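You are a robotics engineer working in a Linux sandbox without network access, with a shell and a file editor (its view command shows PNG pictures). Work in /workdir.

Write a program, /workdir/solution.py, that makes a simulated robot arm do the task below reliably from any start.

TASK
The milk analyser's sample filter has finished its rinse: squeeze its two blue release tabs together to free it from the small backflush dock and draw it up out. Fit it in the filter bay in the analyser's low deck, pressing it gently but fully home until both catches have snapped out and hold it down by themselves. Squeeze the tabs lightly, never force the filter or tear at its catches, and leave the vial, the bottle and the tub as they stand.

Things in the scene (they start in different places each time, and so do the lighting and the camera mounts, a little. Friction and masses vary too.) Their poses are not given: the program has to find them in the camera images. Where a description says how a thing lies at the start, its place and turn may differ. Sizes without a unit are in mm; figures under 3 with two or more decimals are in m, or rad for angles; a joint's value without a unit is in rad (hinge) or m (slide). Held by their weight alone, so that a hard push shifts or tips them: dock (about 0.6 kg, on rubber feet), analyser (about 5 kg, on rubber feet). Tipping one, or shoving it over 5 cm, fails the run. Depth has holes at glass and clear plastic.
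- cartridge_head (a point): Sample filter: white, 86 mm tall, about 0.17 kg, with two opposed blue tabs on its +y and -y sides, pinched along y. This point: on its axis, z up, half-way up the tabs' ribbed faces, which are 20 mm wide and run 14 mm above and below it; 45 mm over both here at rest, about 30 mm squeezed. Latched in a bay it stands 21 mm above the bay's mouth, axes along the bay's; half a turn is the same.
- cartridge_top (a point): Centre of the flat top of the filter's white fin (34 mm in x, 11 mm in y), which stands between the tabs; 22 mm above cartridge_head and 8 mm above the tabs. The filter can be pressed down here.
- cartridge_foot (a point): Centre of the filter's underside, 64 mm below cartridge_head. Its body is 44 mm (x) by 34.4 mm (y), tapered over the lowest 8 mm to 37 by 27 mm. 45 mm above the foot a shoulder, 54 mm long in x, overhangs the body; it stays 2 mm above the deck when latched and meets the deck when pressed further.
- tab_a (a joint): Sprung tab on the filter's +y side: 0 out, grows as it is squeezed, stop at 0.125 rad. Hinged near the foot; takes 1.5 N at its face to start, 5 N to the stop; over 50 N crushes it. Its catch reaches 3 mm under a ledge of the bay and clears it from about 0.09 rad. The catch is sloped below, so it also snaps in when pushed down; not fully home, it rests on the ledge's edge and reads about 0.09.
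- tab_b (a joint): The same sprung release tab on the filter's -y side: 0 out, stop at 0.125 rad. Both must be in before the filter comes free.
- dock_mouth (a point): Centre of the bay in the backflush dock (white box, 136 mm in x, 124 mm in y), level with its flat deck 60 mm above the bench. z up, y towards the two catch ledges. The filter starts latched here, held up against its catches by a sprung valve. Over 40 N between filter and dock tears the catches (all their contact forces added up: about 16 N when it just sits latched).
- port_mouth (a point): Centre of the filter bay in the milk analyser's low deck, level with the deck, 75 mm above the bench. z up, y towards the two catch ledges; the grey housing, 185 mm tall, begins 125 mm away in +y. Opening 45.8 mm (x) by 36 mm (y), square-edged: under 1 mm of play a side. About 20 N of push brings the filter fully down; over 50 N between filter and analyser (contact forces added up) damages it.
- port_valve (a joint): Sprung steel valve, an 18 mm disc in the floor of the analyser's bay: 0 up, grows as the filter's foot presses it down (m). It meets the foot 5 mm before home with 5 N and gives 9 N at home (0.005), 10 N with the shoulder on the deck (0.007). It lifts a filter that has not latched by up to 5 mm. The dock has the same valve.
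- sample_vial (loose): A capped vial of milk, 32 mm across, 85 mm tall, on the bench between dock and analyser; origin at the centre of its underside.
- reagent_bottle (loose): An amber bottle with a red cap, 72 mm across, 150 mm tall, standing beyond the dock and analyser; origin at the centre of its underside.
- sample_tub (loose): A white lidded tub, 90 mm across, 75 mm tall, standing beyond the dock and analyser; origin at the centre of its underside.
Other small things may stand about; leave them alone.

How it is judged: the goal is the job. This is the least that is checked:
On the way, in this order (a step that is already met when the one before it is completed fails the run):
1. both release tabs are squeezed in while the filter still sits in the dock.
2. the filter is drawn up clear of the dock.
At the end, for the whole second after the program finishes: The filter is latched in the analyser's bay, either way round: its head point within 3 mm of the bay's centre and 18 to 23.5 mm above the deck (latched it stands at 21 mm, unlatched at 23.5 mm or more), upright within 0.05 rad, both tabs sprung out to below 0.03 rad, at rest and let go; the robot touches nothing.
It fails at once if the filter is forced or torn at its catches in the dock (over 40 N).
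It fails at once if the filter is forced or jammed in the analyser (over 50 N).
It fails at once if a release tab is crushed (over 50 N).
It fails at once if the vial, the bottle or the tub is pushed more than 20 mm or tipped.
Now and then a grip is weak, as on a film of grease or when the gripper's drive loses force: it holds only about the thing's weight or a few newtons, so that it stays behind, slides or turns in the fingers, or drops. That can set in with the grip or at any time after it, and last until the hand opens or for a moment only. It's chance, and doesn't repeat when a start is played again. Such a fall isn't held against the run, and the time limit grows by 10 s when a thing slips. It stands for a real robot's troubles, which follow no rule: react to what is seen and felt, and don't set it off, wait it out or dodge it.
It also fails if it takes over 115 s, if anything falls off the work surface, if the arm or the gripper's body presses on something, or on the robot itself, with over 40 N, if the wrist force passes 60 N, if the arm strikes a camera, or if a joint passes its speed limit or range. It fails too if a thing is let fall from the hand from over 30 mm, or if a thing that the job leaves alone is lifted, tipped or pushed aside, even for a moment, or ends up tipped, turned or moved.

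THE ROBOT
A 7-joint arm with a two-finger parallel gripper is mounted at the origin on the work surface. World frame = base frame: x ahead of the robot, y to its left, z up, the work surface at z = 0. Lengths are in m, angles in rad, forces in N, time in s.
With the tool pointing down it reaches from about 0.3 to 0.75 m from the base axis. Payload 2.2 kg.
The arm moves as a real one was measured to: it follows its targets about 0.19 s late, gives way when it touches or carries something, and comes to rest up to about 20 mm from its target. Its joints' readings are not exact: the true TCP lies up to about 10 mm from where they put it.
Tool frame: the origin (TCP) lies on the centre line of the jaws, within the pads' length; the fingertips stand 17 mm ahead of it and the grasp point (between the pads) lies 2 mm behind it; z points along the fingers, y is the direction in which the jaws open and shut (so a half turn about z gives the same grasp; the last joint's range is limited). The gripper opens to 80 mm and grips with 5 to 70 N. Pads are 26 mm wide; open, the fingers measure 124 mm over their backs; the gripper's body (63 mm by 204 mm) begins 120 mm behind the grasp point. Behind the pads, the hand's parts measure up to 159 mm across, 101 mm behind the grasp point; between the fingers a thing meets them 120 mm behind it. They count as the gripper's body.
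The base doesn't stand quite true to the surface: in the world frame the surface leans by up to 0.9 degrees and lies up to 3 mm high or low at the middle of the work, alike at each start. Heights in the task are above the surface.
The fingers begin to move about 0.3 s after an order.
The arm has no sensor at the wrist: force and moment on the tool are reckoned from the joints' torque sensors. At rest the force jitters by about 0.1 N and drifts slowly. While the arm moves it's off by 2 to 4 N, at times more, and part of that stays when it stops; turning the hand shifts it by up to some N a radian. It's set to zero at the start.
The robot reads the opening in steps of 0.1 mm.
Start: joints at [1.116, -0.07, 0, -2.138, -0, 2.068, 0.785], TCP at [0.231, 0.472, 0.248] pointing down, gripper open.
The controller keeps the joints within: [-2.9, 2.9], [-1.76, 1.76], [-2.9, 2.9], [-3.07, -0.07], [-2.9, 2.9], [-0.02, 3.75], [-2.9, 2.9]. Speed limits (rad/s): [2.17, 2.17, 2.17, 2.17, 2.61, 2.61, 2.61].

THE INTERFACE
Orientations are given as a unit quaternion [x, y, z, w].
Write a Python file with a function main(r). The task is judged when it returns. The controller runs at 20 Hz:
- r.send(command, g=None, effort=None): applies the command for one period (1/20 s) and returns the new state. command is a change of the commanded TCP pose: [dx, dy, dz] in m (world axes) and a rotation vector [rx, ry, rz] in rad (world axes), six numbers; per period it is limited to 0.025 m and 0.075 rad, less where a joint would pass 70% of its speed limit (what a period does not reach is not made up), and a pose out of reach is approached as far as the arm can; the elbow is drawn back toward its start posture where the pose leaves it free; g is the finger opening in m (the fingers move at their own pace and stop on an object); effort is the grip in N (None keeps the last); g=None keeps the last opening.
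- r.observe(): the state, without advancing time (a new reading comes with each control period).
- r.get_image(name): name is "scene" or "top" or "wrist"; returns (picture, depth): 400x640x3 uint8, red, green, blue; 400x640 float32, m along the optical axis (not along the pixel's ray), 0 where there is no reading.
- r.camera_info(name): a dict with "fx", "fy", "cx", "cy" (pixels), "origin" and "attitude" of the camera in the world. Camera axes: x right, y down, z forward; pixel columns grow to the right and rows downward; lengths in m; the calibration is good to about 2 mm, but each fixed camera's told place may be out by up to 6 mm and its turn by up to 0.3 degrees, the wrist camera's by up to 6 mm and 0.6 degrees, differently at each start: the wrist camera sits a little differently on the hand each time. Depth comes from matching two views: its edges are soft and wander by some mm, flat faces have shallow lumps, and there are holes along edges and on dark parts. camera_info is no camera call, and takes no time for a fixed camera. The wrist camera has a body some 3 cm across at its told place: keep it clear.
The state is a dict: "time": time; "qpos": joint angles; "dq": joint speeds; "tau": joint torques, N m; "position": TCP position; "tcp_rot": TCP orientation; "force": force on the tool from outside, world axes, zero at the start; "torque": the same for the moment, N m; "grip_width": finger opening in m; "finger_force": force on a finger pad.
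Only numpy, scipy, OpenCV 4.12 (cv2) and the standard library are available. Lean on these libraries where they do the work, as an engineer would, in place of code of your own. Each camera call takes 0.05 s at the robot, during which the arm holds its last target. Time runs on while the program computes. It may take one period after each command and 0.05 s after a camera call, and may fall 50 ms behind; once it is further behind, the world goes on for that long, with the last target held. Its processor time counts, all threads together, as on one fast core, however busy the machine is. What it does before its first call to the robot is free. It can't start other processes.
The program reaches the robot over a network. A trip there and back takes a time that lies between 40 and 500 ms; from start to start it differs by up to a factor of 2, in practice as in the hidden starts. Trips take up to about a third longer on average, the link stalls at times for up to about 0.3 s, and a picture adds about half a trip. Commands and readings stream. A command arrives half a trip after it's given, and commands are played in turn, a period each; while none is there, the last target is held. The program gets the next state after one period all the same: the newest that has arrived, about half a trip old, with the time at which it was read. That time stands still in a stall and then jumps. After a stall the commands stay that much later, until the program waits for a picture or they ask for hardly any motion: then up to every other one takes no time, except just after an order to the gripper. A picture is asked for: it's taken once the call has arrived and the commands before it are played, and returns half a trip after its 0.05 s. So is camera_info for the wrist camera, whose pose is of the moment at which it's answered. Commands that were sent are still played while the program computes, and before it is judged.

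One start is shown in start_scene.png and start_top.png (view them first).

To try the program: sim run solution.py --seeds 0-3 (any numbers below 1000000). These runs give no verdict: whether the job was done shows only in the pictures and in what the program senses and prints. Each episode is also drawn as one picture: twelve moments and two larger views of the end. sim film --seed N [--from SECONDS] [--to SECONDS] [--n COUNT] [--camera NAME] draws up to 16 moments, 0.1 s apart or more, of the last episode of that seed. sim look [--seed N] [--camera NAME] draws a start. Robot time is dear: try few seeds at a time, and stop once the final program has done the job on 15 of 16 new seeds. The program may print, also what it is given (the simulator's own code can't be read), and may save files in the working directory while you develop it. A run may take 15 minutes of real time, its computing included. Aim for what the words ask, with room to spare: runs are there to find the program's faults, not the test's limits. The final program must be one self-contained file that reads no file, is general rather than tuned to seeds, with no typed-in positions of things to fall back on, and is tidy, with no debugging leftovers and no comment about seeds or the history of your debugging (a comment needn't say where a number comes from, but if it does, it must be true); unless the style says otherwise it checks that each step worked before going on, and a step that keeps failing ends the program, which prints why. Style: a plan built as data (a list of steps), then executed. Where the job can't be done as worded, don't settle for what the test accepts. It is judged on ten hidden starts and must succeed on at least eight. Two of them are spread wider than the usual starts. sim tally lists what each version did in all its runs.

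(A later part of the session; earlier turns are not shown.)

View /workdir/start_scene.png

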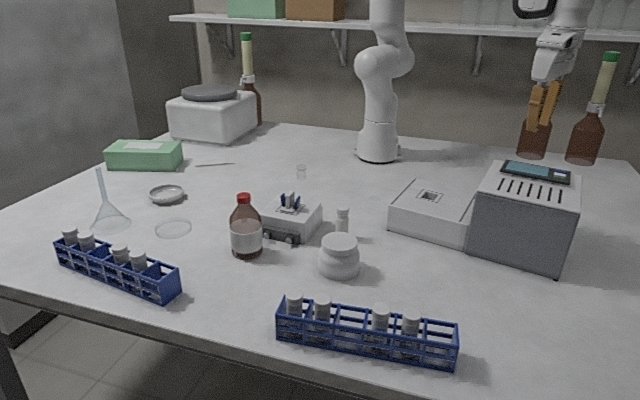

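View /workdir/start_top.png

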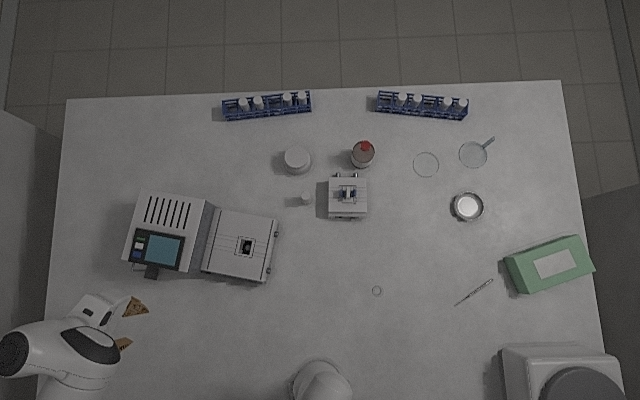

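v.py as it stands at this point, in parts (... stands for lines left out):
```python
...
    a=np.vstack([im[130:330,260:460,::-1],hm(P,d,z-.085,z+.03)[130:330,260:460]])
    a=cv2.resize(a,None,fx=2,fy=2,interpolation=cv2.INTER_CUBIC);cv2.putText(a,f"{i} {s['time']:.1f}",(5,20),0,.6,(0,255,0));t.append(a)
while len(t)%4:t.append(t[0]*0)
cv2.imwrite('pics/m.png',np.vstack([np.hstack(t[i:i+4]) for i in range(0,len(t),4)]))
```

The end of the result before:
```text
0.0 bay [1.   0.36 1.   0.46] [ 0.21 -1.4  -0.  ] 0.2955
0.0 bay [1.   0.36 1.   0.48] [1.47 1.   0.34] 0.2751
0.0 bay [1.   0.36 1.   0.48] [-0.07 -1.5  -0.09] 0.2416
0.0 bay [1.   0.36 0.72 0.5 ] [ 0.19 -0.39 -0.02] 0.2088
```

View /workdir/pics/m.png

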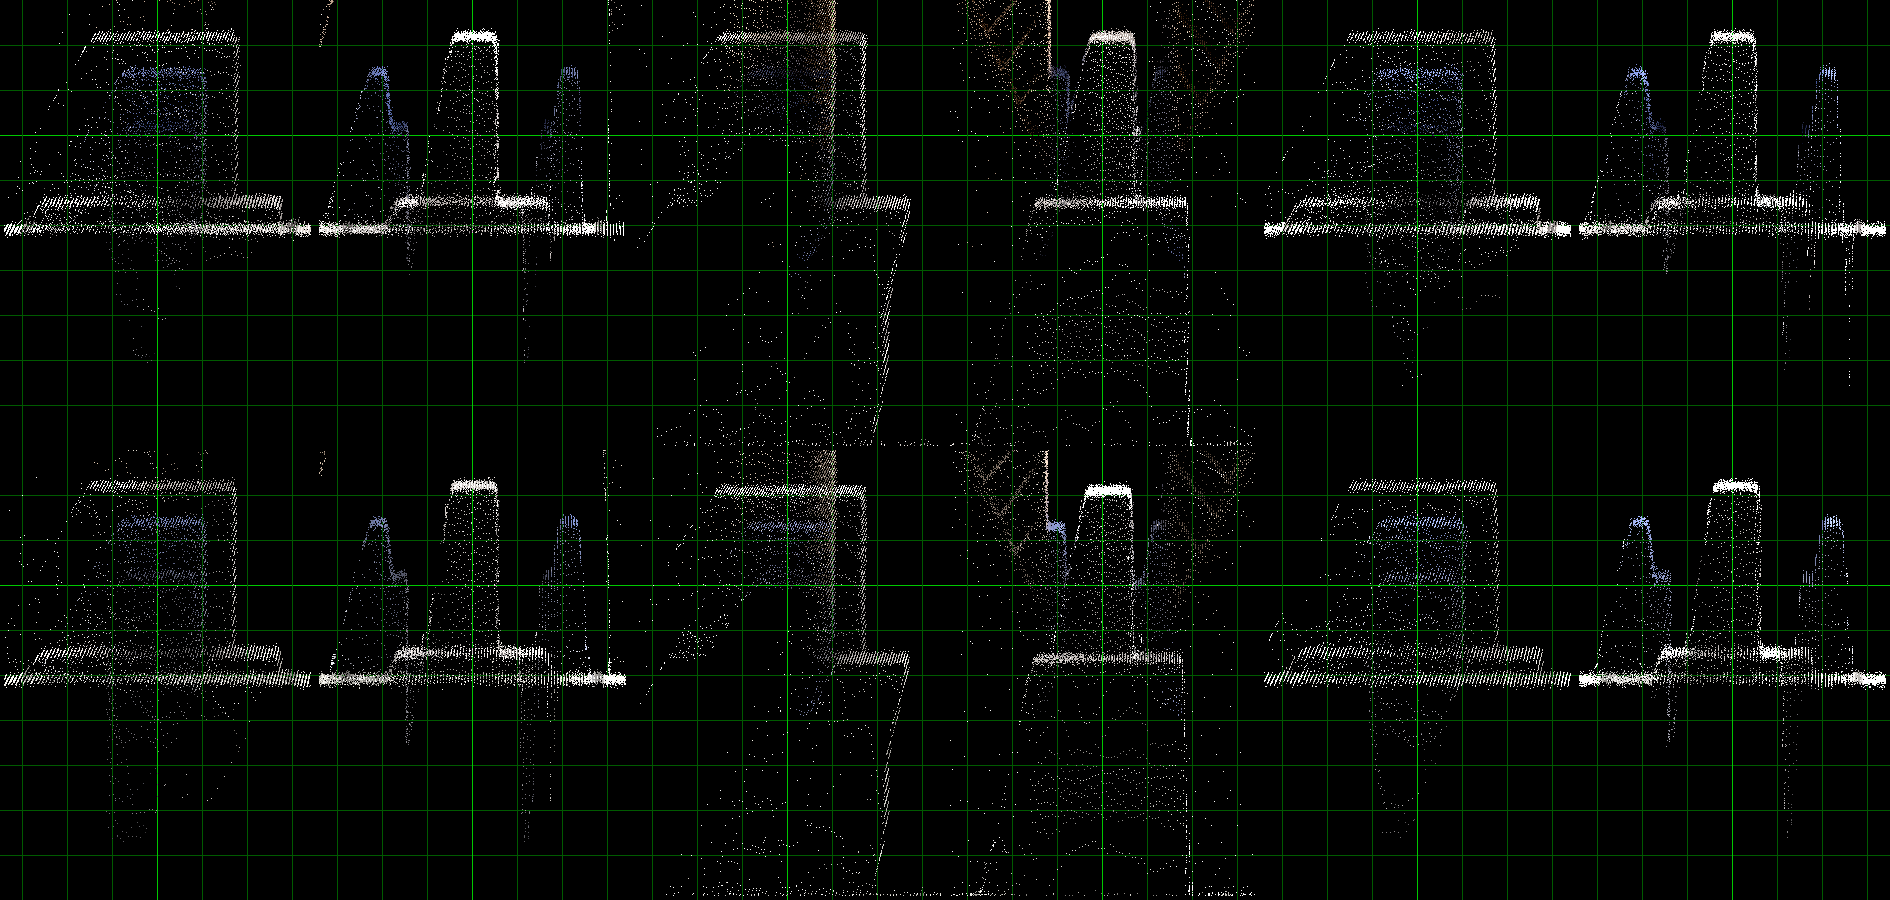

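```bash
cd /workdir; cat > solution.py <<'E'
"""Move the sample filter from the backflush dock to the milk analyser's bay and latch it there.

The top camera gives the rough layout. The wrist camera, calibrated on the fingers, then measures
each bay by the outline printed round it and the filter by fitting its shape to the depth points.
The job itself is the list PLAN at the end of the file.
"""
from collections import Counter, deque, namedtuple
from itertools import product

import cv2
import numpy as np
from scipy import ndimage, optimize
from scipy.spatial.transform import Rotation

MM = 1e-3
PERIOD = 0.05
UP = np.array([0.0, 0.0, 1.0])

# The bays.
DOCK_DECK, PORT_DECK, HOUSING_TOP = 60 * MM, 75 * MM, 185 * MM
OUTLINE = np.array([29.9, 28.2]) * MM   # half sizes of the dark line printed round each bay

# The filter, about its head point. Boxes are (centre, half sizes).
FOOT, FIN_TOP, LATCHED = 64 * MM, 22 * MM, 21 * MM
WHITE_BOXES = np.array([[(0, 0, 3.5), (17, 5.5, 18.5)],        # fin
                        [(0, 0, -17), (27, 17.2, 2)],          # shoulder
                        [(0, 0, -37.5), (22, 17.2, 18.5)],     # body
                        [(0, 0, -60), (20.2, 15.3, 4)]]) * MM  # tapered end
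TAB_BOXES = np.array([[(0, 19, 0), (10, 3.5, 14)], [(0, -19, 0), (10, 3.5, 14)]]) * MM
TAB_SPRUNG = 19.8 * MM                  # the top of a tab that is out stands further than this from the axis
BLUE = 0.15                             # least View.blueness of a tab

# The hand.
FINGERTIP = 17 * MM
FINGER_FRONT, FINGER_BACK, FINGER_TAPER = 9.5 * MM, 14.3 * MM, 0.38   # as they appear in the wrist depth
GRIP_HEIGHT = 6 * MM                    # TCP above the head point: the fingertips clear the shoulder
WIDE, AROUND_TABS, SHUT = 80 * MM, 62 * MM, 0.0
SQUEEZED, EMPTY = (25 * MM, 32 * MM), 7 * MM
SQUEEZE_FORCE, PULL_LIMIT, SEAT_FORCE, PRESS_FORCE = 15.0, 13.0, 7.0, 20.0

# The arm: link table (a, d, alpha in quarter turns), joint ranges less a margin, stiffness in N/m.
LINKS = [(0, 0.333, 0), (0, 0, -1), (0, 0.316, 1), (0.0825, 0, 1), (-0.0825, 0.384, -1), (0, 0, 1), (0.088, 0, 1)]
JOINT_RANGE = np.array([(-2.7, 2.7), (-1.5, 1.5), (-2.7, 2.7), (-2.85, -0.6), (-2.7, 2.7), (0.6, 3.55), (-2.7, 2.7)])
STIFFNESS = 600.0

# Axes (x, y, z and turns about them) on which the arm's position error is integrated away.
FREE, SIDEWAYS, ALL = np.zeros(6), np.array([1, 1, 0, 1, 1, 1]), np.ones(6)


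class StepFailed(Exception):
    """A step's check failed."""


class FilterLost(StepFailed):
    """The filter is not where it should be and has to be looked for."""


# ---------------------------------------------------------------- geometry

class Pose:
    """A rigid transform."""

    def __init__(self, p=(0, 0, 0), rot=None):
        self.p = np.array(p, float)
        self.rot = Rotation.identity() if rot is None else rot

    def __mul__(self, other):
        return Pose(self.apply(other.p), self.rot * other.rot)

    def apply(self, points):
        return np.asarray(points) @ self.rot.as_matrix().T + self.p

    def inv(self):
        return Pose(-self.rot.inv().apply(self.p), self.rot.inv())

    def axis(self, i):
        return self.rot.as_matrix()[:, i]

    def tilt(self):
        return np.arccos(np.clip(self.axis(2)[2], -1, 1))

    def moved(self, twist):
        """This pose after a shift and a turn about its own origin, both in the parent's axes."""
        return Pose(self.p + twist[:3], Rotation.from_rotvec(twist[3:]) * self.rot)

    def minus(self, other):
        """The twist that moves `other` to this pose."""
        return np.r_[self.p - other.p, (self.rot * other.rot.inv()).as_rotvec()]

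    def raised(self, height):
        return Pose(self.p + height * UP, self.rot)

    def at_level(self, z):
        return self.raised(z - self.p[2])


def turn(axis, angle):
    return Pose(rot=Rotation.from_euler(axis, angle))


def above(height):
    return Pose((0, 0, height))


POINT_DOWN = turn('x', np.pi)
GRIP = above(GRIP_HEIGHT) * POINT_DOWN   # the tool in the filter's frame


def facing_out(pose):
    """The pose or its half turn, whichever has its x axis pointing away from the robot."""
    return pose if pose.axis(0)[:2] @ pose.p[:2] > 0 else pose * turn('z', np.pi)


def fit_plane(points, tolerance):
    """Coefficients of z = a x + b y + c through the bulk of the points."""
    design = np.c_[points[:, :2], np.ones(len(points))]
    keep = abs(points[:, 2] - np.median(points[:, 2])) < 8 * tolerance
    for limit in np.geomspace(4 * tolerance, tolerance, 5):
        plane = np.linalg.lstsq(design[keep], points[keep, 2], rcond=None)[0]
        keep = abs(design @ plane - points[:, 2]) < limit
    return plane


def pose_on_plane(plane, xy=(0, 0), yaw=0.0):
    lean = Rotation.align_vectors([UP], [UP])[0] if not plane[:2].any() else \
        Rotation.align_vectors([(-plane[0], -plane[1], 1)], [UP])[0]
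    return Pose((*xy, plane @ [*xy, 1]), lean * Rotation.from_euler('z', yaw))


def box_distance(points, boxes):
    """Signed distance from each point to a set of boxes."""
    outside = abs(points[:, None] - boxes[:, 0]) - boxes[:, 1]
    return (np.linalg.norm(np.maximum(outside, 0), axis=-1) + np.minimum(outside.max(-1), 0)).min(1)


def box_points(centre, half, spacing):
    axes = [np.linspace(c - h, c + h, int(2 * h / spacing) + 2) for c, h in zip(centre, half)]
    return np.stack(np.meshgrid(*axes), -1).reshape(-1, 3)


def hand_points(opening):
    """Points filling the fingers, the gripper's body, the wrist camera and the wrist, in the tool frame."""
    parts = [box_points((0, 0, -0.16), (0.032, 0.102, 0.042), 0.03),
             box_points((0.08, 0, -0.18), (0.025, 0.045, 0.03), 0.03),
             box_points((0, 0, -0.3), (0.065, 0.065, 0.07), 0.04)]
    for z, side in product(np.linspace(FINGERTIP, -0.11, 10), (1, -1)):
        half = min(3 * MM + FINGER_TAPER * (FINGERTIP - z), 0.04) / 2
        parts.append(box_points((0, side * (opening / 2 + half), z), (0.013, half, 0), 0.02))
    return np.vstack(parts)


def follow_path(joints, poses):
    """The joint angles after passing through the poses, or None if the arm cannot do so with room to spare."""
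    joints = np.array(joints)
    for pose in poses:
        for _ in range(3):
            tool, jacobian = kinematics(joints)
            error = pose.minus(tool)
            joints += np.linalg.lstsq(jacobian, error, rcond=0.01)[0]
        if abs(error).max() > 5 * MM or (joints < JOINT_RANGE[:, 0]).any() or (joints > JOINT_RANGE[:, 1]).any():
            return None
    return joints


def kinematics(joints):
    """The tool pose and its Jacobian."""
    frame, axes, origins = np.eye(4), [], []
    for (a, d, alpha), angle in zip(LINKS, joints):
        c, s, ca, sa = np.cos(angle), np.sin(angle), 1 - abs(alpha), alpha
        frame = frame @ [[c, -s, 0, a], [s * ca, c * ca, -sa, -d * sa], [s * sa, c * sa, ca, d * ca], [0, 0, 0, 1]]
        axes.append(frame[:3, 2])
        origins.append(frame[:3, 3])
    tool = Pose(frame[:3, 3] + 0.2953 * frame[:3, 2],
                Rotation.from_matrix(frame[:3, :3]) * Rotation.from_rotvec(-np.pi / 4 * UP))
    return tool, np.vstack([np.cross(axes, tool.p - origins).T, np.transpose(axes)])


def sweep(waypoints):
    """Closely spaced poses along straight moves through the waypoints."""
    for start, goal in zip(waypoints, waypoints[1:]):
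        twist = goal.minus(start)
        count = int(max(np.linalg.norm(twist[:3]) / 0.04, np.linalg.norm(twist[3:]) / 0.25)) + 1
        for i in range(1, count + 1):
            yield start.moved(twist * i / count)


# ---------------------------------------------------------------- vision

class View:
    """One picture with its depth turned into world points."""

    def __init__(self, picture, depth, lens, camera):
        self.picture, self.depth, self.lens, self.camera = picture, depth, lens, camera
        self.valid = depth > 0
        v, u = np.indices(depth.shape)
        self.rays = np.dstack([(u - lens['cx']) / lens['fx'], (v - lens['cy']) / lens['fy'],
                               np.ones(depth.shape)]).astype(np.float32)
        self.points = self.points_in(Pose())
        red, green, blue = cv2.split(picture.astype(np.float32))
        self.blueness = (blue - np.maximum(red, green)) / (blue + 20)

    def points_in(self, frame):
        to_frame = frame.inv() * self.camera
        return cv2.transform(self.rays * self.depth[..., None], np.c_[to_frame.rot.as_matrix(), to_frame.p])

    def cast(self, mask, frame):
        """Where the rays of the masked pixels meet the frame's xy plane, in that frame."""
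        camera = frame.inv() * self.camera
        rays = camera.rot.apply(self.rays[mask])
        return camera.p - rays * camera.p[2] / rays[:, 2:]

    def sample(self, image, frame, points):
        """Values of `image` where the points, given in `frame`, appear."""
        c = (self.camera.inv() * frame).apply(points)
        u = c[..., 0] / c[..., 2] * self.lens['fx'] + self.lens['cx']
        v = c[..., 1] / c[..., 2] * self.lens['fy'] + self.lens['cy']
        return cv2.remap(image, u.astype(np.float32), v.astype(np.float32), cv2.INTER_LINEAR)


def opened(mask, size):
    return cv2.morphologyEx(mask.astype(np.uint8), cv2.MORPH_OPEN, np.ones((size, size))) > 0


class Terrain:
    """Heights of what stands on the bench, from the top camera; `frame` lies in the bench's surface."""

    CELL, CORNER, SHAPE = 4 * MM, np.array([-0.1, -0.9]), np.array([280, 450])
    GLASS = 0.08   # height assumed where there is no depth

    def __init__(self, view):
        x, y, z = np.moveaxis(view.points, -1, 0)
        bare = view.valid & (abs(z) < 0.03) & (abs(x - 0.5) < 0.3) & (abs(y) < 0.5)
        self.frame = pose_on_plane(fit_plane(view.points[bare][::7], 4 * MM))
        points = view.points_in(self.frame)
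        solid = points[view.valid & (points[..., 2] > 12 * MM) & (points[..., 2] < HOUSING_TOP + 25 * MM)]
        glass = view.cast(opened(~view.valid, 4), self.frame.raised(self.GLASS / 3)) + self.GLASS * UP
        points = np.vstack([solid, glass])
        grid = np.zeros(self.SHAPE)
        np.maximum.at(grid, self.cells(points), points[:, 2])
        self.grid = ndimage.maximum_filter(grid, 3)

    def cells(self, local):
        index = np.clip(((local[..., :2] - self.CORNER) / self.CELL).astype(int), 0, self.SHAPE - 1)
        return index[..., 0], index[..., 1]

    def clearance(self, points):
        """Height of each world point over whatever stands beneath it."""
        local = self.frame.inv().apply(points)
        return local[..., 2] - self.grid[self.cells(local)]

    def flatten(self, bay, level):
        """Forget what sticks out of a bay."""
        patch = (self.frame.inv() * bay).apply(box_points((0, 0, 0), (0.045, 0.045, 0), self.CELL / 2))
        self.grid[self.cells(patch)] = level

    def register(self, rough, exact):
        """Shift the map so that the bays it shows at `rough` come to lie at `exact`."""
        old, new = (np.array([bay.raised(h).p for bay in bays for h in (0, 0.03)]) for bays in (rough, exact))
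        rot = Rotation.align_vectors(new - new.mean(0), old - old.mean(0))[0]
        self.frame = Pose(new.mean(0) - rot.apply(old.mean(0)), rot) * self.frame

    def highest(self, start, goal, radius):
        """World height of the tallest thing within `radius` of a straight route."""
        around = box_points((0, 0, 0), (radius, radius, 0), 0.015)
        points = np.linspace(start, goal, 30)[:, None] + around
        return (points[..., 2] - self.clearance(points)).max()


def find_decks(view, points, level, sides):
    """Yield (yaw of an edge, mask of what it encloses) for each flat top of about this height and size."""
    flat = view.valid & (abs(points[..., 2] - level) < 8 * MM)
    labels, _ = ndimage.label(opened(~opened(~flat, 3), 5))
    for label in 1 + np.flatnonzero(np.bincount(labels.ravel())[1:] > 400):
        deck = labels == label
        _, size, angle = cv2.minAreaRect(points[deck & flat][:, :2])
        inside = ndimage.binary_fill_holes(deck) & ~deck
        if sides[0] < min(size) and max(size) < sides[1] and (inside & view.valid).sum() > 30:
            yield np.radians(angle), inside


def rough_bays(view, bench):
    """Rough poses of the dock's and the analyser's bays, from the top camera."""
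    points = view.points_in(bench)

    def bay(centre, level, edge_yaw, y_direction):
        yaw = max(edge_yaw, edge_yaw + np.pi / 2, key=lambda a: abs(np.dot((-np.sin(a), np.cos(a)), y_direction)))
        return facing_out(bench * Pose((*centre, level)) * turn('z', yaw))

    def around(centre, radius):
        return view.valid & (np.linalg.norm(points[..., :2] - centre, axis=-1) < radius)

    dock = port = None
    for yaw, inside in find_decks(view, points, DOCK_DECK, (0.10, 0.16)):
        centre = points[inside & view.valid].mean(0)[:2]
        near = around(centre, 40 * MM)
        blue = view.blueness[near] - np.median(view.blueness[near]) - 0.05
        if (blue > 0).sum() >= 6:
            spread = np.cov(points[near][:, :2].T, aweights=np.maximum(blue, 0))
            dock = bay(centre, DOCK_DECK, yaw, np.linalg.eigh(spread)[1][:, 1])
    for yaw, inside in find_decks(view, points, PORT_DECK, (0.16, 0.26)):
        centre = view.cast(inside, bench * above(PORT_DECK)).mean(0)[:2]
        housing = around(centre, 0.28) & (abs(points[..., 2] - HOUSING_TOP) < 12 * MM)
        if housing.sum() > 300:
            port = bay(centre, PORT_DECK, yaw, np.median(points[housing], axis=0)[:2] - centre)
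    if dock is None or port is None:
        raise StepFailed('the top camera does not show the ' + ('dock' if dock is None else 'analyser'))
    return dock, port


def finger_offset(view, tool, opening):
    """How far from their true place the wrist camera sees the open fingers, in tool axes."""
    x, y, z = np.moveaxis(view.points_in(tool), -1, 0)
    fingers = view.valid & (z > -0.065) & (z < 0) & (abs(x) < 0.025) & (abs(y) < 0.09)
    outer = fingers & (abs(y) > opening / 2 + 8 * MM)
    if outer.sum() < 1000:
        raise StepFailed('the wrist camera does not show the fingers')
    front = np.median(x[outer])
    pad = fingers & (y > 0) & (abs(front - 10 * MM - x) < 5 * MM) & ~outer
    face = opened(fingers & (abs(x - front) < 3 * MM), 3)
    backs = []
    for level in np.arange(-40, -4, 2) * MM:
        band = y[face & (abs(z - level) < 1 * MM)]
        if len(band):
            backs.append(np.ptp(band) / 2 + FINGER_TAPER * level)
    offset = np.array([front - FINGER_FRONT, np.median(y[pad]) - opening / 2,
                       (np.median(backs) - opening / 2 - FINGER_BACK) / FINGER_TAPER])
    if not abs(offset).max() < 10 * MM:
        raise StepFailed('the fingers do not appear where they should')
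    return offset


def locate_bay(view, guess, reach=8 * MM, swing=0.03):
    """Pose of a bay's mouth from the outline printed round it, sought within `reach` and `swing` of the guess."""
    local = view.points_in(guess)
    deck = view.valid & (abs(local[..., 2]) < 25 * MM) & (abs(local[..., :2]).max(-1) < 75 * MM)
    if deck.sum() < 2000:
        raise StepFailed('no deck in the wrist picture')
    frame = guess * pose_on_plane(fit_plane(local[deck][::3], 1.5 * MM))

    # The deck seen square on, and in it the thin dark lines.
    cell = 0.5 * MM
    half = int((OUTLINE[0] * 1.3 + reach) / cell)
    size = (2 * half + 1,) * 2
    grid = np.dstack([*(np.indices(size) - half) * cell, np.zeros(size)])
    grey = view.sample(cv2.cvtColor(view.picture, cv2.COLOR_RGB2GRAY).astype(np.float32), frame, grid)
    covered = (view.valid & (view.points_in(frame)[..., 2] > 4 * MM)).astype(np.float32)
    dark = 1 - grey / (cv2.morphologyEx(grey, cv2.MORPH_CLOSE, np.ones((9, 9))) + 1)
    dark[cv2.dilate(view.sample(covered, frame, grid), np.ones((5, 5))) > 0.1] = 0
    dark = cv2.GaussianBlur(np.clip(dark, 0, 0.6), (0, 0), 1.2)

    run = np.linspace(-1, 1, 50)
    one = np.ones_like(run)
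    sides = np.vstack([np.c_[one, run], np.c_[-one, run], np.c_[run, one], np.c_[run, -one]]) * OUTLINE / cell

    def outline(angle):
        return sides @ Rotation.from_euler('z', angle).as_matrix()[:2, :2].T

    def darkness(fit):
        return ndimage.map_coordinates(dark, (outline(fit[2]) + fit[:2] + half).T, order=1)

    rim = half - int(reach / cell)
    candidates = []
    for angle in np.arange(-swing, swing + 0.01, 0.03):
        stencil = np.zeros((2 * rim + 1,) * 2, np.float32)
        stencil[tuple(np.rint(outline(angle) + rim).astype(int).T)] = 1
        _, score, _, (col, row) = cv2.minMaxLoc(cv2.matchTemplate(dark, stencil, cv2.TM_CCORR))
        candidates.append((score / stencil.sum(), row + rim - half, col + rim - half, angle))
    start = np.array(max(candidates)[1:])
    simplex = start + np.vstack([np.zeros(3), np.diag([1, 1, 0.02])])
    fit = optimize.minimize(lambda f: -darkness(f).mean(), start, method='Nelder-Mead',
                            options=dict(initial_simplex=simplex, xatol=0.02, fatol=1e-5)).x
    seen = (darkness(fit) > 0.12).reshape(4, -1).mean(1)
    if seen[:2].max() < 0.5 or seen[2:].max() < 0.4 or seen.mean() < 0.35:
        raise StepFailed("the bay's outline is not in the wrist picture")
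    return frame * Pose((*fit[:2] * cell, 0)) * turn('z', fit[2])


def fit_filter(view, mask, guesses, use_tabs=False):
    """Fit the filter's shape to the masked depth points. Returns its pose, or None if it does not fit."""
    blue = view.blueness > BLUE
    mask = mask & view.valid & (use_tabs | ~blue)
    if mask.sum() < 150:
        return None
    points, blue = view.points[mask].astype(float), blue[mask]

    def distances(pose, stride):
        local = (points[::stride] - pose.p) @ pose.rot.as_matrix()
        gaps = box_distance(local, WHITE_BOXES)
        tabs = blue[::stride]
        gaps[tabs] = box_distance(local[tabs], TAB_BOXES)
        return gaps / MM

    def refine(pose, count, softness, steps):
        stride = max(len(points) // count, 1)
        units = np.repeat([MM, 0.03], 3)
        result = optimize.least_squares(lambda t: np.r_[distances(pose.moved(t * units), stride), 0.1 * t], np.zeros(6),
                                        loss='cauchy', f_scale=softness, max_nfev=steps, ftol=1e-3)
        return result.cost, pose.moved(result.x * units)

    _, pose = min((refine(guess, 200, 3.0, 10) for guess in guesses), key=lambda fit: fit[0])
    _, pose = refine(pose, 800, 0.6, 20)
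    close = abs(distances(pose, 1)) < 1.5
    area = np.sum((view.depth[mask][close] / view.lens['fx']) ** 2)
    return pose if area > 500 * MM ** 2 and close.mean() > 0.55 else None


def off_fingers(view, tool, opening):
    """Mask of the pixels that show something other than the hand."""
    x, y, z = np.moveaxis(view.points_in(tool), -1, 0)
    finger = (z < FINGERTIP + 3 * MM) & (abs(x) < 16 * MM) & (abs(y) > opening / 2 - 2 * MM)
    return view.valid & ~finger & (z > -0.04)


def filter_in_bay(view, mask, bay):
    """Pose of the filter if it stands in this bay."""
    x, y, z = np.moveaxis(view.points_in(bay), -1, 0)
    mask = mask & (abs(x) < 32 * MM) & (abs(y) < 20 * MM) & (z > 3 * MM) & (z < 0.1)
    if mask.sum() < 150:
        return None
    pose = fit_filter(view, mask, [bay * above(np.percentile(z[mask], 90) - FIN_TOP)])
    return pose if pose and stands_in(pose, bay) else None


def stands_in(pose, bay):
    local = bay.inv() * pose
    return np.hypot(*local.p[:2]) < 5 * MM and local.p[2] < 45 * MM and local.tilt() < 0.12


def filter_in_hand(view, tool, opening, expected):
    """Pose of the held filter, which may have slid or turned about the jaws' axis since it was at `expected`."""
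    mask = off_fingers(view, tool, opening)
    local = view.points_in(expected)
    mask &= (abs(local[..., 0]) < 45 * MM) & (abs(local[..., 1]) < 20 * MM) & (local[..., 2] > -FOOT + 8 * MM)
    top = np.percentile(local[mask][:, 2], 95) if mask.any() else FIN_TOP
    return fit_filter(view, mask, [expected * above(top - FIN_TOP) * turn('y', a) for a in (0, -0.35, 0.35)])


def filter_anywhere(view, mask, terrain, near):
    """Pose of the filter, standing or lying, whose blue tabs are the nearest to the point `near`."""
    points = view.points
    mask = mask & (np.linalg.norm(points[..., :2] - near[:2], axis=-1) < 0.3) & (points[..., 2] < HOUSING_TOP - 0.01)
    mask[mask] = terrain.clearance(points[mask]) > 8 * MM
    blobs, _ = ndimage.label(opened(mask, 3))
    counts = np.bincount(blobs[view.blueness > BLUE], minlength=1)
    labels = 1 + np.flatnonzero(counts[1:] >= 15)
    for label in sorted(labels, key=lambda i: np.linalg.norm(points[blobs == i].mean(0) - near))[:2]:
        tabs = points[(blobs == label) & (view.blueness > BLUE)].mean(0)
        body = (blobs == label) & (np.linalg.norm(points - tabs, axis=-1) < 0.085)
        along = tabs - points[body].mean(0)
        yaw = np.arctan2(along[1], along[0])
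        lying = Pose(tabs - 15 * MM * UP) * turn('z', yaw) * turn('y', np.pi / 2)
        guesses = [lying * turn('z', roll) for roll in np.arange(4) * np.pi / 4]
        standing = Pose((*np.median(points[body], axis=0)[:2], np.percentile(points[body][:, 2], 95) - FIN_TOP))
        guesses += [standing * turn('z', spin) for spin in np.arange(6) * np.pi / 6]
        pose = fit_filter(view, body, guesses, use_tabs=True)
        if pose:
            return pose
    return None


def tab_reach(view, pose):
    """How far the top of each tab stands from the filter's axis."""
    x, y, z = np.moveaxis(view.points_in(pose), -1, 0)
    tops = view.valid & (view.blueness > BLUE) & (abs(x) < 12 * MM) & (abs(y) < 30 * MM) & (abs(z - 14 * MM) < 2 * MM)
    return [np.median(side * y[tops & (side * y > 0)]) if (tops & (side * y > 0)).any() else 0.0 for side in (1, -1)]


# ---------------------------------------------------------------- arm

class Arm:
    """Streams commands. An integrator (`bias`) takes up the arm's friction and sag."""

    NEAR = np.repeat([1 * MM, 0.004], 3)   # errors of this size are integrated with the highest gain

    def __init__(self, robot):
        self.robot = robot
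        self.state = robot.observe()
        self.target = self.commanded = self.pose
        self.bias = np.zeros(6)
        self.opening, self.effort = WIDE, SQUEEZE_FORCE
        self.lag = 0.5   # from a command to the reading of its effect
        self.sent = deque([self.target] * 25, maxlen=25)
        self.forces = deque([self.state['force']], maxlen=4)
        self.lens = self.mount = None

    @property
    def pose(self):
        return Pose(self.state['position'], Rotation.from_quat(self.state['tcp_rot']))

    @property
    def width(self):
        return self.state['grip_width']

    def empty(self):
        return self.width < EMPTY

    def scales(self):
        """A function that tells by how much the upward force on the tool has grown since now."""
        tare = np.mean(self.forces, axis=0)[2]
        return lambda: np.mean(self.forces, axis=0)[2] - tare

    def tick(self, target=None, correct=FREE):
        """One control period."""
        self.target = target or self.target
        self.sent.append(self.target)
        error = self.sent[-1 - int(self.lag / PERIOD)].minus(self.pose)
        near = self.NEAR
        rate = (0.4 * np.clip(error, -8 * near, 8 * near) + 0.6 * np.clip(error, -near, near)) / self.lag
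        self.bias = np.clip(self.bias + rate * PERIOD * correct, -30 * near, 30 * near)
        command = self.target.moved(self.bias)
        self.state = self.robot.send(command.minus(self.commanded), self.opening, self.effort)
        self.commanded = command
        self.forces.append(self.state['force'])

    def run(self, targets, correct=FREE, until=None):
        """Play the targets; stop early and return True once `until` holds."""
        for target in targets:
            self.tick(target, correct)
            if until and until():
                return True
        return False

    def hold(self, seconds, correct=FREE, until=None):
        return self.run([self.target] * int(seconds / PERIOD), correct, until)

    def move(self, goal, speed=0.3, correct=FREE, until=None):
        """A straight move that starts and stops smoothly."""
        start, twist = self.target, goal.minus(self.target)
        distance, angle = np.linalg.norm(twist[:3]), np.linalg.norm(twist[3:])
        duration = max(1.5 * distance / speed, np.sqrt(5 * distance), 1.6 * angle)
        times = np.linspace(0, 1, int(duration / PERIOD) + 2)[1:]
        return self.run((start.moved(twist * t * t * (3 - 2 * t)) for t in times), correct, until)

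    def creep(self, goal, speed, correct=FREE, until=None):
        """A slow straight move at even speed."""
        start, twist = self.target, goal.minus(self.target)
        times = np.linspace(0, 1, int(np.linalg.norm(twist[:3]) / speed / PERIOD) + 2)[1:]
        return self.run((start.moved(twist * t) for t in times), correct, until)

    def settle(self, tolerance, until=None):
        """Integrate until the arm stands at its target."""
        errors = deque(maxlen=3)

        def there():
            error = self.target.minus(self.pose) * [1, 1, 0.5, 0.1, 0.1, 0.1]
            errors.append(max(np.linalg.norm(error[:3]), np.linalg.norm(error[3:])))
            return (until and until()) or (len(errors) == errors.maxlen and max(errors) < tolerance)

        self.hold(self.lag, SIDEWAYS, until)
        if not self.hold(4.0, ALL, there) and errors[-1] > tolerance + 2 * MM:
            raise StepFailed(f'the arm stays {errors[-1] / MM:.0f} mm from its target')

    def set_opening(self, opening, effort=SQUEEZE_FORCE):
        """Order the fingers and wait until they have come to rest."""
        self.opening, self.effort = opening, effort
        before, widths = self.width, deque(maxlen=4)

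        def resting():
            widths.append((self.state['time'], self.width))
            seconds, change = np.ptp(widths, axis=0)
            return seconds > 0.09 and change < 0.25 * MM

        if abs(before - opening) > 1 * MM:
            self.hold(self.lag + 1.0, until=lambda: abs(self.width - before) > 1 * MM)
            self.hold(2.5, until=resting)

    def calibrate(self):
        """Read the wrist camera's place on the hand, correct it by the fingers, and time the link."""
        begun = self.state['time']
        self.lens = self.robot.camera_info('wrist')
        self.state = self.robot.observe()
        self.mount = self.pose.inv() * camera_pose(self.lens)
        view = self.look()
        self.lag = np.clip(0.2 + (self.state['time'] - begun) / 2.5, 0.35, 1.0)
        self.mount = Pose(-finger_offset(view, self.pose, self.width)) * self.mount

    def look(self, name='wrist'):
        picture, depth = self.robot.get_image(name)
        self.state = self.robot.observe()
        if name == 'wrist':
            return View(picture, depth, self.lens, self.pose * self.mount)
        info = self.robot.camera_info(name)
        return View(picture, depth, info, camera_pose(info))


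def camera_pose(info):
    return Pose(info['origin'], Rotation.from_quat(info['attitude']))


# ---------------------------------------------------------------- the steps

class Job:
    """What is known about the scene, and the steps. Each step checks its own result."""

    def __init__(self, robot):
        self.arm = Arm(robot)
        self.terrain = self.rough = self.dock = self.port = None
        self.filter = None   # its last known pose in the world
        self.held = None     # its pose in the tool frame while gripped

    # -- conditions and helpers

    def lying(self):
        return self.filter.tilt() > 0.6

    def outside_port(self):
        return not stands_in(self.filter, self.port)

    def see(self):
        """A wrist picture and the mask of all in it but the hand."""
        view = self.arm.look()
        return view, off_fingers(view, self.arm.pose, self.arm.width)

    def dropped(self):
        """Whether the grip is lost; till then, keeps track of where the filter is."""
        if not self.arm.empty():
            self.filter = self.arm.pose * self.held
        return self.arm.empty()

    def check_grip(self):
        if self.dropped():
            raise FilterLost('the filter slipped from the fingers')

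    def travel(self, goal, hang=FINGERTIP, speed=0.3, until=None):
        """Up, across and down to the goal, with what hangs below the TCP clear of everything on the way."""
        arm = self.arm
        start = arm.target
        level = max(self.terrain.highest(start.p, goal.p, 0.06) + hang + 25 * MM, start.p[2], goal.p[2])
        if level > start.p[2] + 1 * MM and arm.move(start.at_level(level), until=until):
            return
        if not arm.move(goal.at_level(level), speed, until=until):
            arm.move(goal, 0.15, SIDEWAYS, until)

    def back_off(self, opening, distance=0.06):
        """Open the fingers and draw them back along their own axis."""
        self.arm.set_opening(opening)
        self.arm.move(self.arm.target * above(-distance), 0.12)

    def can_pass(self, joints, waypoints, points):
        """The joint angles after these moves, or None if they are out of reach or `points` would hit something."""
        poses = list(sweep(waypoints))
        if any(self.terrain.clearance(pose.apply(points)).min() < 0 for pose in reversed(poses)):
            return None
        return follow_path(joints, poses)

    # -- getting to know the scene

    def survey(self):
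        view = self.arm.look('top')
        self.terrain = Terrain(view)
        self.rough = rough_bays(view, self.terrain.frame)
        self.terrain.flatten(self.rough[0], DOCK_DECK)

    def calibrate(self):
        self.arm.calibrate()

    def measure_bay(self, rough):
        self.travel(rough * above(0.095) * POINT_DOWN)
        self.arm.hold(self.arm.lag, SIDEWAYS)
        view, mask = self.see()
        return locate_bay(view, rough, 35 * MM, 0.15), view, mask

    def locate_port(self):
        self.port, _, _ = self.measure_bay(self.rough[1])

    def locate_dock(self):
        self.dock, view, mask = self.measure_bay(self.rough[0])
        self.filter = filter_in_bay(view, mask, self.dock)
        if self.filter is None:
            raise StepFailed('the dock shows no filter')
        self.terrain.register(self.rough, (self.dock, self.port))

    # -- getting the filter back after a slip

    def find_filter(self):
        near = self.filter.p
        outward = turn('z', np.arctan2(near[1], near[0]))
        self.arm.set_opening(WIDE)
        for shift in ((-0.04, 0, 0), (-0.02, 0.09, 0), (-0.02, -0.09, 0)):
            self.travel((Pose(near) * outward * Pose(shift) * POINT_DOWN).at_level(0.22))
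            self.arm.hold(self.arm.lag)
            view, mask = self.see()
            found = (filter_in_bay(view, mask, self.port) or filter_in_bay(view, mask, self.dock)
                     or filter_anywhere(view, mask, self.terrain, near))
            if found:
                self.filter = found
                return
        raise StepFailed('the filter is nowhere to be seen')

    def slanted_grips(self):
        """Grips on the head of the lying filter, in its frame: across the tabs or the fin, whichever lie level."""
        upward = self.filter.rot.inv().apply(UP)
        up = np.eye(3)[np.argmax(abs(upward[:2]))]
        up = up * np.sign(up @ upward)
        for slant, side in product(np.radians([50, 62, 38]), (1, -1)):
            z = -np.cos(slant) * UP - np.sin(slant) * up
            y = side * np.cross(UP, up)
            yield Pose(9 * MM * UP + 4 * MM * up, Rotation.from_matrix(np.c_[np.cross(y, z), y, z]))

    def standing_places(self):
        """Poses in which the filter could stand on bare bench nearby."""
        bench = self.terrain.frame
        here = bench.inv().apply(self.filter.p) * [1, 1, 0]
        spots = sorted(box_points((0, 0, 0), (0.16, 0.16, 0), 0.04)[::2], key=np.linalg.norm)
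        room = box_points((0, 0, 5 * MM), (0.065, 0.065, 0), 0.012)
        spots = [here + s for s in spots if 0.38 < np.linalg.norm(here + s) < 0.68
                 and self.terrain.clearance(bench.apply(here + s + room)).min() > 0]
        return [bench * Pose(spot + FOOT * UP) * turn('z', yaw) for spot in spots[:5] for yaw in np.arange(8) * np.pi / 4]

    def plan_stand_up(self):
        """A grip, a place and the poses over them with which the hand can turn the filter upright."""
        arm = self.arm
        hand = hand_points(AROUND_TABS)
        places = self.standing_places()
        for grip in self.slanted_grips():
            pick = self.filter * grip
            over_pick = pick.at_level(0.2)
            route = [arm.target, (pick * above(-0.05)).at_level(0.2), pick * above(-0.05), pick, over_pick]
            joints = self.can_pass(arm.state['qpos'], route, hand)
            if joints is None:
                continue
            loaded = np.vstack([hand, grip.inv().apply(box_points((0, 0, -0.035), (0.027, 0.02, 0.02), 0.02))])
            for place in sorted(places, key=lambda p: (p * grip).rot.__mul__(pick.rot.inv()).magnitude()):
                put = place * grip
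                onward = [over_pick, put.at_level(0.2), put]
                if self.can_pass(joints, onward, loaded) is not None:
                    return grip, place
        raise StepFailed('the hand cannot get at the filter where it lies')

    def stand_up(self):
        arm = self.arm
        grip, place = self.plan_stand_up()
        pick = self.filter * grip
        arm.opening = AROUND_TABS
        arm.move((pick * above(-0.05)).at_level(0.2))
        arm.move(pick * above(-0.05), 0.15, SIDEWAYS)
        arm.settle(3 * MM)
        view, mask = self.see()
        self.filter = filter_anywhere(view, mask, self.terrain, self.filter.p) or self.filter
        pick = min((self.filter * turn('z', a) * grip for a in (0, np.pi)), key=lambda p: np.linalg.norm(p.minus(pick)))
        self.reach_in(pick)
        arm.set_opening(SHUT, 25.0)
        self.held = grip.inv()
        put = place * grip
        for goal in (pick.at_level(0.2), put.at_level(0.2), put.raised(15 * MM)):
            arm.move(goal, 0.2, until=self.dropped)
            self.check_grip()
        arm.settle(4 * MM, self.dropped)
        push = arm.scales()
        arm.creep(put.raised(-20 * MM), 0.02, until=lambda: push() > 4 or self.dropped())
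        arm.hold(arm.lag)
        self.check_grip()
        arm.move(arm.pose, 0.05)
        self.back_off(WIDE, 0.08)
        arm.move(arm.target.at_level(0.2))
        self.find_filter()
        if self.lying():
            raise StepFailed('the filter did not stay upright')

    # -- taking the filter

    def reach_in(self, grip):
        arm = self.arm
        push = arm.scales()
        blocked = arm.move(grip, 0.05, SIDEWAYS, lambda: push() > 8)
        if not blocked:
            arm.settle(1.2 * MM, lambda: push() > 8)
        if push() > 6:
            arm.move(grip * above(-0.06), 0.1)
            raise StepFailed('the fingers met something on the way in')

    def squeeze(self):
        arm = self.arm
        arm.opening = AROUND_TABS
        self.filter = facing_out(self.filter)
        if self.terrain.clearance((self.filter * GRIP).apply(hand_points(AROUND_TABS))).min() < 0:
            raise StepFailed('there is no room for the fingers round the filter')
        hover = self.filter * above(42 * MM) * GRIP
        if np.linalg.norm(hover.minus(arm.target)[:2]) > 0.04:
            self.travel(hover.raised(0.03))
        arm.move(hover, 0.1, SIDEWAYS)
        arm.settle(3 * MM)
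        view, mask = self.see()
        if stands_in(self.filter, self.dock):
            self.dock = locate_bay(view, self.dock)
            found = filter_in_bay(view, mask, self.dock)
            found = found and self.dock * Pose(self.dock.inv().apply(found.p))
        else:
            found = filter_anywhere(view, mask, self.terrain, self.filter.p)
        if found is None:
            raise FilterLost('the filter is not under the hand')
        self.filter = min(found, found * turn('z', np.pi), key=lambda f: np.linalg.norm(f.minus(self.filter)))
        self.reach_in(self.filter * GRIP)
        arm.set_opening(SHUT)
        if not arm.hold(1.0, until=lambda: SQUEEZED[0] < arm.width < SQUEEZED[1]):
            width = arm.width
            self.back_off(AROUND_TABS)
            raise StepFailed(f'the tabs did not go in: the fingers stopped at {width / MM:.0f} mm')
        self.held = GRIP.inv()

    def draw_up(self):
        arm = self.arm
        start, push = arm.target, arm.scales()
        clear = start * above(-0.07)
        if arm.creep(clear, 0.035, until=lambda: push() < -PULL_LIMIT):
            arm.move(start, 0.1)
            self.back_off(AROUND_TABS)
            raise FilterLost('the filter is stuck')
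        arm.hold(arm.lag)
        self.check_grip()
        self.measure_grip(arm.look())

    def measure_grip(self, view):
        arm = self.arm
        found = filter_in_hand(view, arm.pose, arm.width, arm.pose * self.held)
        if found:
            self.held = arm.pose.inv() * found
        return found is not None

    # -- fitting it

    def filter_at(self, height):
        """The tool pose that holds the filter on the port's axis, its head this far above the deck."""
        return self.port * above(height) * self.held.inv()

    def carry(self):
        hang = FOOT + np.linalg.norm(self.held.p)
        self.travel(self.filter_at(FOOT + 22 * MM), hang, 0.25, self.dropped)
        self.check_grip()
        self.arm.settle(3 * MM, self.dropped)
        self.check_grip()

    def line_up(self):
        arm = self.arm
        view = arm.look()
        self.check_grip()
        if not self.measure_grip(view):
            raise StepFailed('the wrist camera does not show the filter in the fingers')
        self.port = locate_bay(view, self.port)
        arm.move(self.filter_at(FOOT + 6 * MM), 0.04, SIDEWAYS, self.dropped)
        arm.settle(1.2 * MM, self.dropped)
        self.check_grip()

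    def insert(self):
        arm = self.arm
        push = arm.scales()

        def met():
            return self.dropped() or push() > SEAT_FORCE

        if not arm.creep(self.filter_at(FOOT - 12 * MM), 0.02, SIDEWAYS, met):
            arm.creep(self.filter_at(LATCHED - 8 * MM), 0.025, FREE, met)
        arm.hold(arm.lag)
        self.check_grip()
        view, mask = self.see()
        found = filter_in_bay(view, mask, self.port)
        if found is None:
            arm.move(self.filter_at(FOOT + 22 * MM), 0.05)
            raise StepFailed('the filter did not go into the bay')
        self.filter = found

    def let_go(self):
        arm = self.arm
        if arm.opening == SHUT:
            arm.set_opening(AROUND_TABS)
            arm.move(arm.target.raised(0.05), 0.12)
        if arm.width < 50 * MM:
            raise StepFailed('the fingers did not open')

    def inspect(self):
        """From above the analyser's bay, measure the bay and the filter in it."""
        arm = self.arm
        over = self.port * above(0.09) * POINT_DOWN
        if np.linalg.norm(over.minus(arm.target)[:2]) > 0.04:
            self.travel(over)
        arm.move(over, 0.12)
        arm.hold(arm.lag)
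        view, mask = self.see()
        self.port = locate_bay(view, self.port)
        found = filter_in_bay(view, mask, self.port)
        if found is None:
            raise FilterLost("the filter is not in the analyser's bay")
        self.filter = found
        return view

    def press(self):
        arm = self.arm
        self.inspect()
        arm.set_opening(SHUT)
        touch = self.port * Pose(self.port.inv().apply(self.filter.p)) * above(FIN_TOP + FINGERTIP) * POINT_DOWN
        arm.move(touch * above(-6 * MM), 0.04, SIDEWAYS)
        arm.settle(1.2 * MM)
        push = arm.scales()
        deepest = self.port * above(LATCHED + FIN_TOP + FINGERTIP - 1.5 * PRESS_FORCE / STIFFNESS) * POINT_DOWN
        arm.creep(deepest, 0.02, SIDEWAYS / 2, lambda: push() > PRESS_FORCE - 0.02 * STIFFNESS * arm.lag)
        arm.hold(arm.lag + 0.2)
        extra = np.clip((PRESS_FORCE - push()) / STIFFNESS, 0, 10 * MM)
        arm.creep(arm.target * above(extra), 0.015, until=lambda: push() > PRESS_FORCE)
        arm.hold(arm.lag)
        print(f'  pressed with {push():.0f} N')
        arm.move(self.port * above(0.09) * POINT_DOWN, 0.1)
        arm.hold(arm.lag / 2)
        arm.set_opening(WIDE)

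    def check_latched(self):
        view = self.inspect()
        height = self.port.inv().apply(self.filter.p)[2]
        tabs = tab_reach(view, self.filter)
        report = f'head {height / MM:.1f} mm above the deck, tabs at {tabs[0] / MM:.1f} and {tabs[1] / MM:.1f} mm'
        if abs(height - LATCHED) > 1.5 * MM or min(tabs) < TAB_SPRUNG:
            raise StepFailed('not latched: ' + report)
        print('  latched: ' + report)


# A step runs if its `when` holds (always, if None). If its check fails the plan goes back to the step
# named by `retry` (the same one, if None), or to SEARCH if the filter was lost.
Step = namedtuple('Step', 'name action when retry', defaults=(None, None))
SEARCH = 'find the filter'
TRIES = 3

PLAN = [
    Step('survey the bench', Job.survey),
    Step('calibrate the wrist camera', Job.calibrate),
    Step("locate the analyser's bay", Job.locate_port),
    Step('locate the dock and the filter', Job.locate_dock),
    Step(SEARCH, Job.find_filter, when=lambda job: job.lost),
    Step('stand the filter up', Job.stand_up, when=Job.lying, retry=SEARCH),
    Step('squeeze the tabs', Job.squeeze, when=Job.outside_port),
    Step('draw the filter up', Job.draw_up, when=Job.outside_port),
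    Step('carry it to the analyser', Job.carry, when=Job.outside_port),
    Step('line it up with the bay', Job.line_up, when=Job.outside_port, retry='carry it to the analyser'),
    Step('insert it', Job.insert, when=Job.outside_port, retry='carry it to the analyser'),
    Step('let go', Job.let_go),
    Step('press it home', Job.press),
    Step('check the catches', Job.check_latched, retry='press it home'),
]


def main(r):
    job = Job(r)
    names = [step.name for step in PLAN]
    failures = Counter()
    index = 0
    while index < len(PLAN):
        step = PLAN[index]
        index += 1
        if step.when and not step.when(job):
            continue
        print(f"{job.arm.state['time']:5.1f} s  {step.name}")
        try:
            step.action(job)
        except StepFailed as failure:
            print(f'  failed: {failure}')
            failures[step.name] += 1
            if failures[step.name] == TRIES:
                print(f'Giving up: "{step.name}" failed {TRIES} times, the last time because {failure}.')
                return
            resume = SEARCH if isinstance(failure, FilterLost) else step.retry or step.name
            job.lost = resume == SEARCH
            index = names.index(resume)
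    print('Done.')
E
python3 - <<'E'
s=open('/workdir/solution.py').read()
s=s.replace("""    lean = Rotation.align_vectors([UP], [UP])[0] if not plane[:2].any() else \\
        Rotation.align_vectors([(-plane[0], -plane[1], 1)], [UP])[0]
""","""    lean = Rotation.align_vectors([(-plane[0], -plane[1], 1)], [UP])[0]
""")
s=s.replace("""while gripped
""","""while gripped
        self.lost = False
""")
s=s.replace("(p * grip).rot.__mul__(pick.rot.inv()).magnitude()","np.linalg.norm((p * grip).minus(pick))")
open('/workdir/solution.py','w').write(s)
E
cat > t2.py <<'E'
from u import *
from solution import *
import solution,time
from a3 import load,PP
np.set_printoptions(precision=2)
for f in sorted(glob.glob('data/e0*')):
    o=pickle.load(open(f,'rb'));(im,d),c=o['top'];v=View(im,d,c,camera_pose(c));T=Terrain(v)
    dk,pt=rough_bays(v,T.frame);print(dk.p*1e3,dk.rot.as_rotvec(),pt.p*1e3,pt.rot.as_rotvec())
    (im,d),c=o['wrist'];s=o['s'];tool=Pose(s['position'],R.from_quat(s['tcp_rot']))
    print(finger_offset(View(im,d,c,camera_pose(c)),tool,.0805)*1e3, kinematics(s['qpos'])[0].minus(tool)*1e3)
cv2.imwrite('pics/m.png',cv2.resize(cv2.applyColorMap((T.grid*1200).clip(0,255).astype('u1'),cv2.COLORMAP_TURBO),None,fx=2,fy=2))
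for k in (6727,8103):
    o,V=load(k)
    V=[(View(v.picture,v.depth,v.lens,Pose(v.camera.p,v.camera.rot)),Pose(t.p,t.rot),s) for v,t,s in V]
    for i,kind in ((2,'dock'),(3,'dock'),(5,'hand'),(6,'hand'),(7,'hand'),(8,'port'),(9,'port'),(11,'port')):
        v,tool,s=V[i];t=time.time()
        if kind=='hand':
            e=tool*GRIP.inv();f=filter_in_hand(v,tool,s['grip_width'],e);x=''
        else:
            a=o[kind];e=locate_bay(v,Pose(a[:3],R.from_quat(a[3:])));f=filter_in_bay(v,off_fingers(v,tool,s['grip_width']),e);x=f and np.array(tab_reach(v,f))*1e3
        print(i,kind,f and (e.inv()*f).minus(Pose())*1e3,x,round(time.time()-t,2))
E
python3 t2.py
```

View /workdir/pics/m.png

```text
Traceback (most recent call last):
  File "/workdir/t2.py", line 8, in <module>
    dk,pt=rough_bays(v,T.frame);print(dk.p*1e3,dk.rot.as_rotvec(),pt.p*1e3,pt.rot.as_rotvec())
          ~~~~~~~~~~^^^^^^^^^^^
  File "/workdir/solution.py", line 292, in rough_bays
    for yaw, inside in find_decks(view, points, DOCK_DECK, (0.10, 0.16)):
                       ~~~~~~~~~~^^^^^^^^^^^^^^^^^^^^^^^^^^^^^^^^^^^^^^^
  File "/workdir/solution.py", line 274, in find_decks
    _, size, angle = cv2.minAreaRect(points[deck & flat][:, :2])
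                     ~~~~~~~~~~~~~~~^^^^^^^^^^^^^^^^^^^^^^^^^^^^
cv2.error: OpenCV(4.12.0) /io/opencv/modules/imgproc/src/convhull.cpp:143: error: (-215:Assertion failed) total >= 0 && (depth == CV_32F || depth == CV_32S) in function 'convexHull'
```

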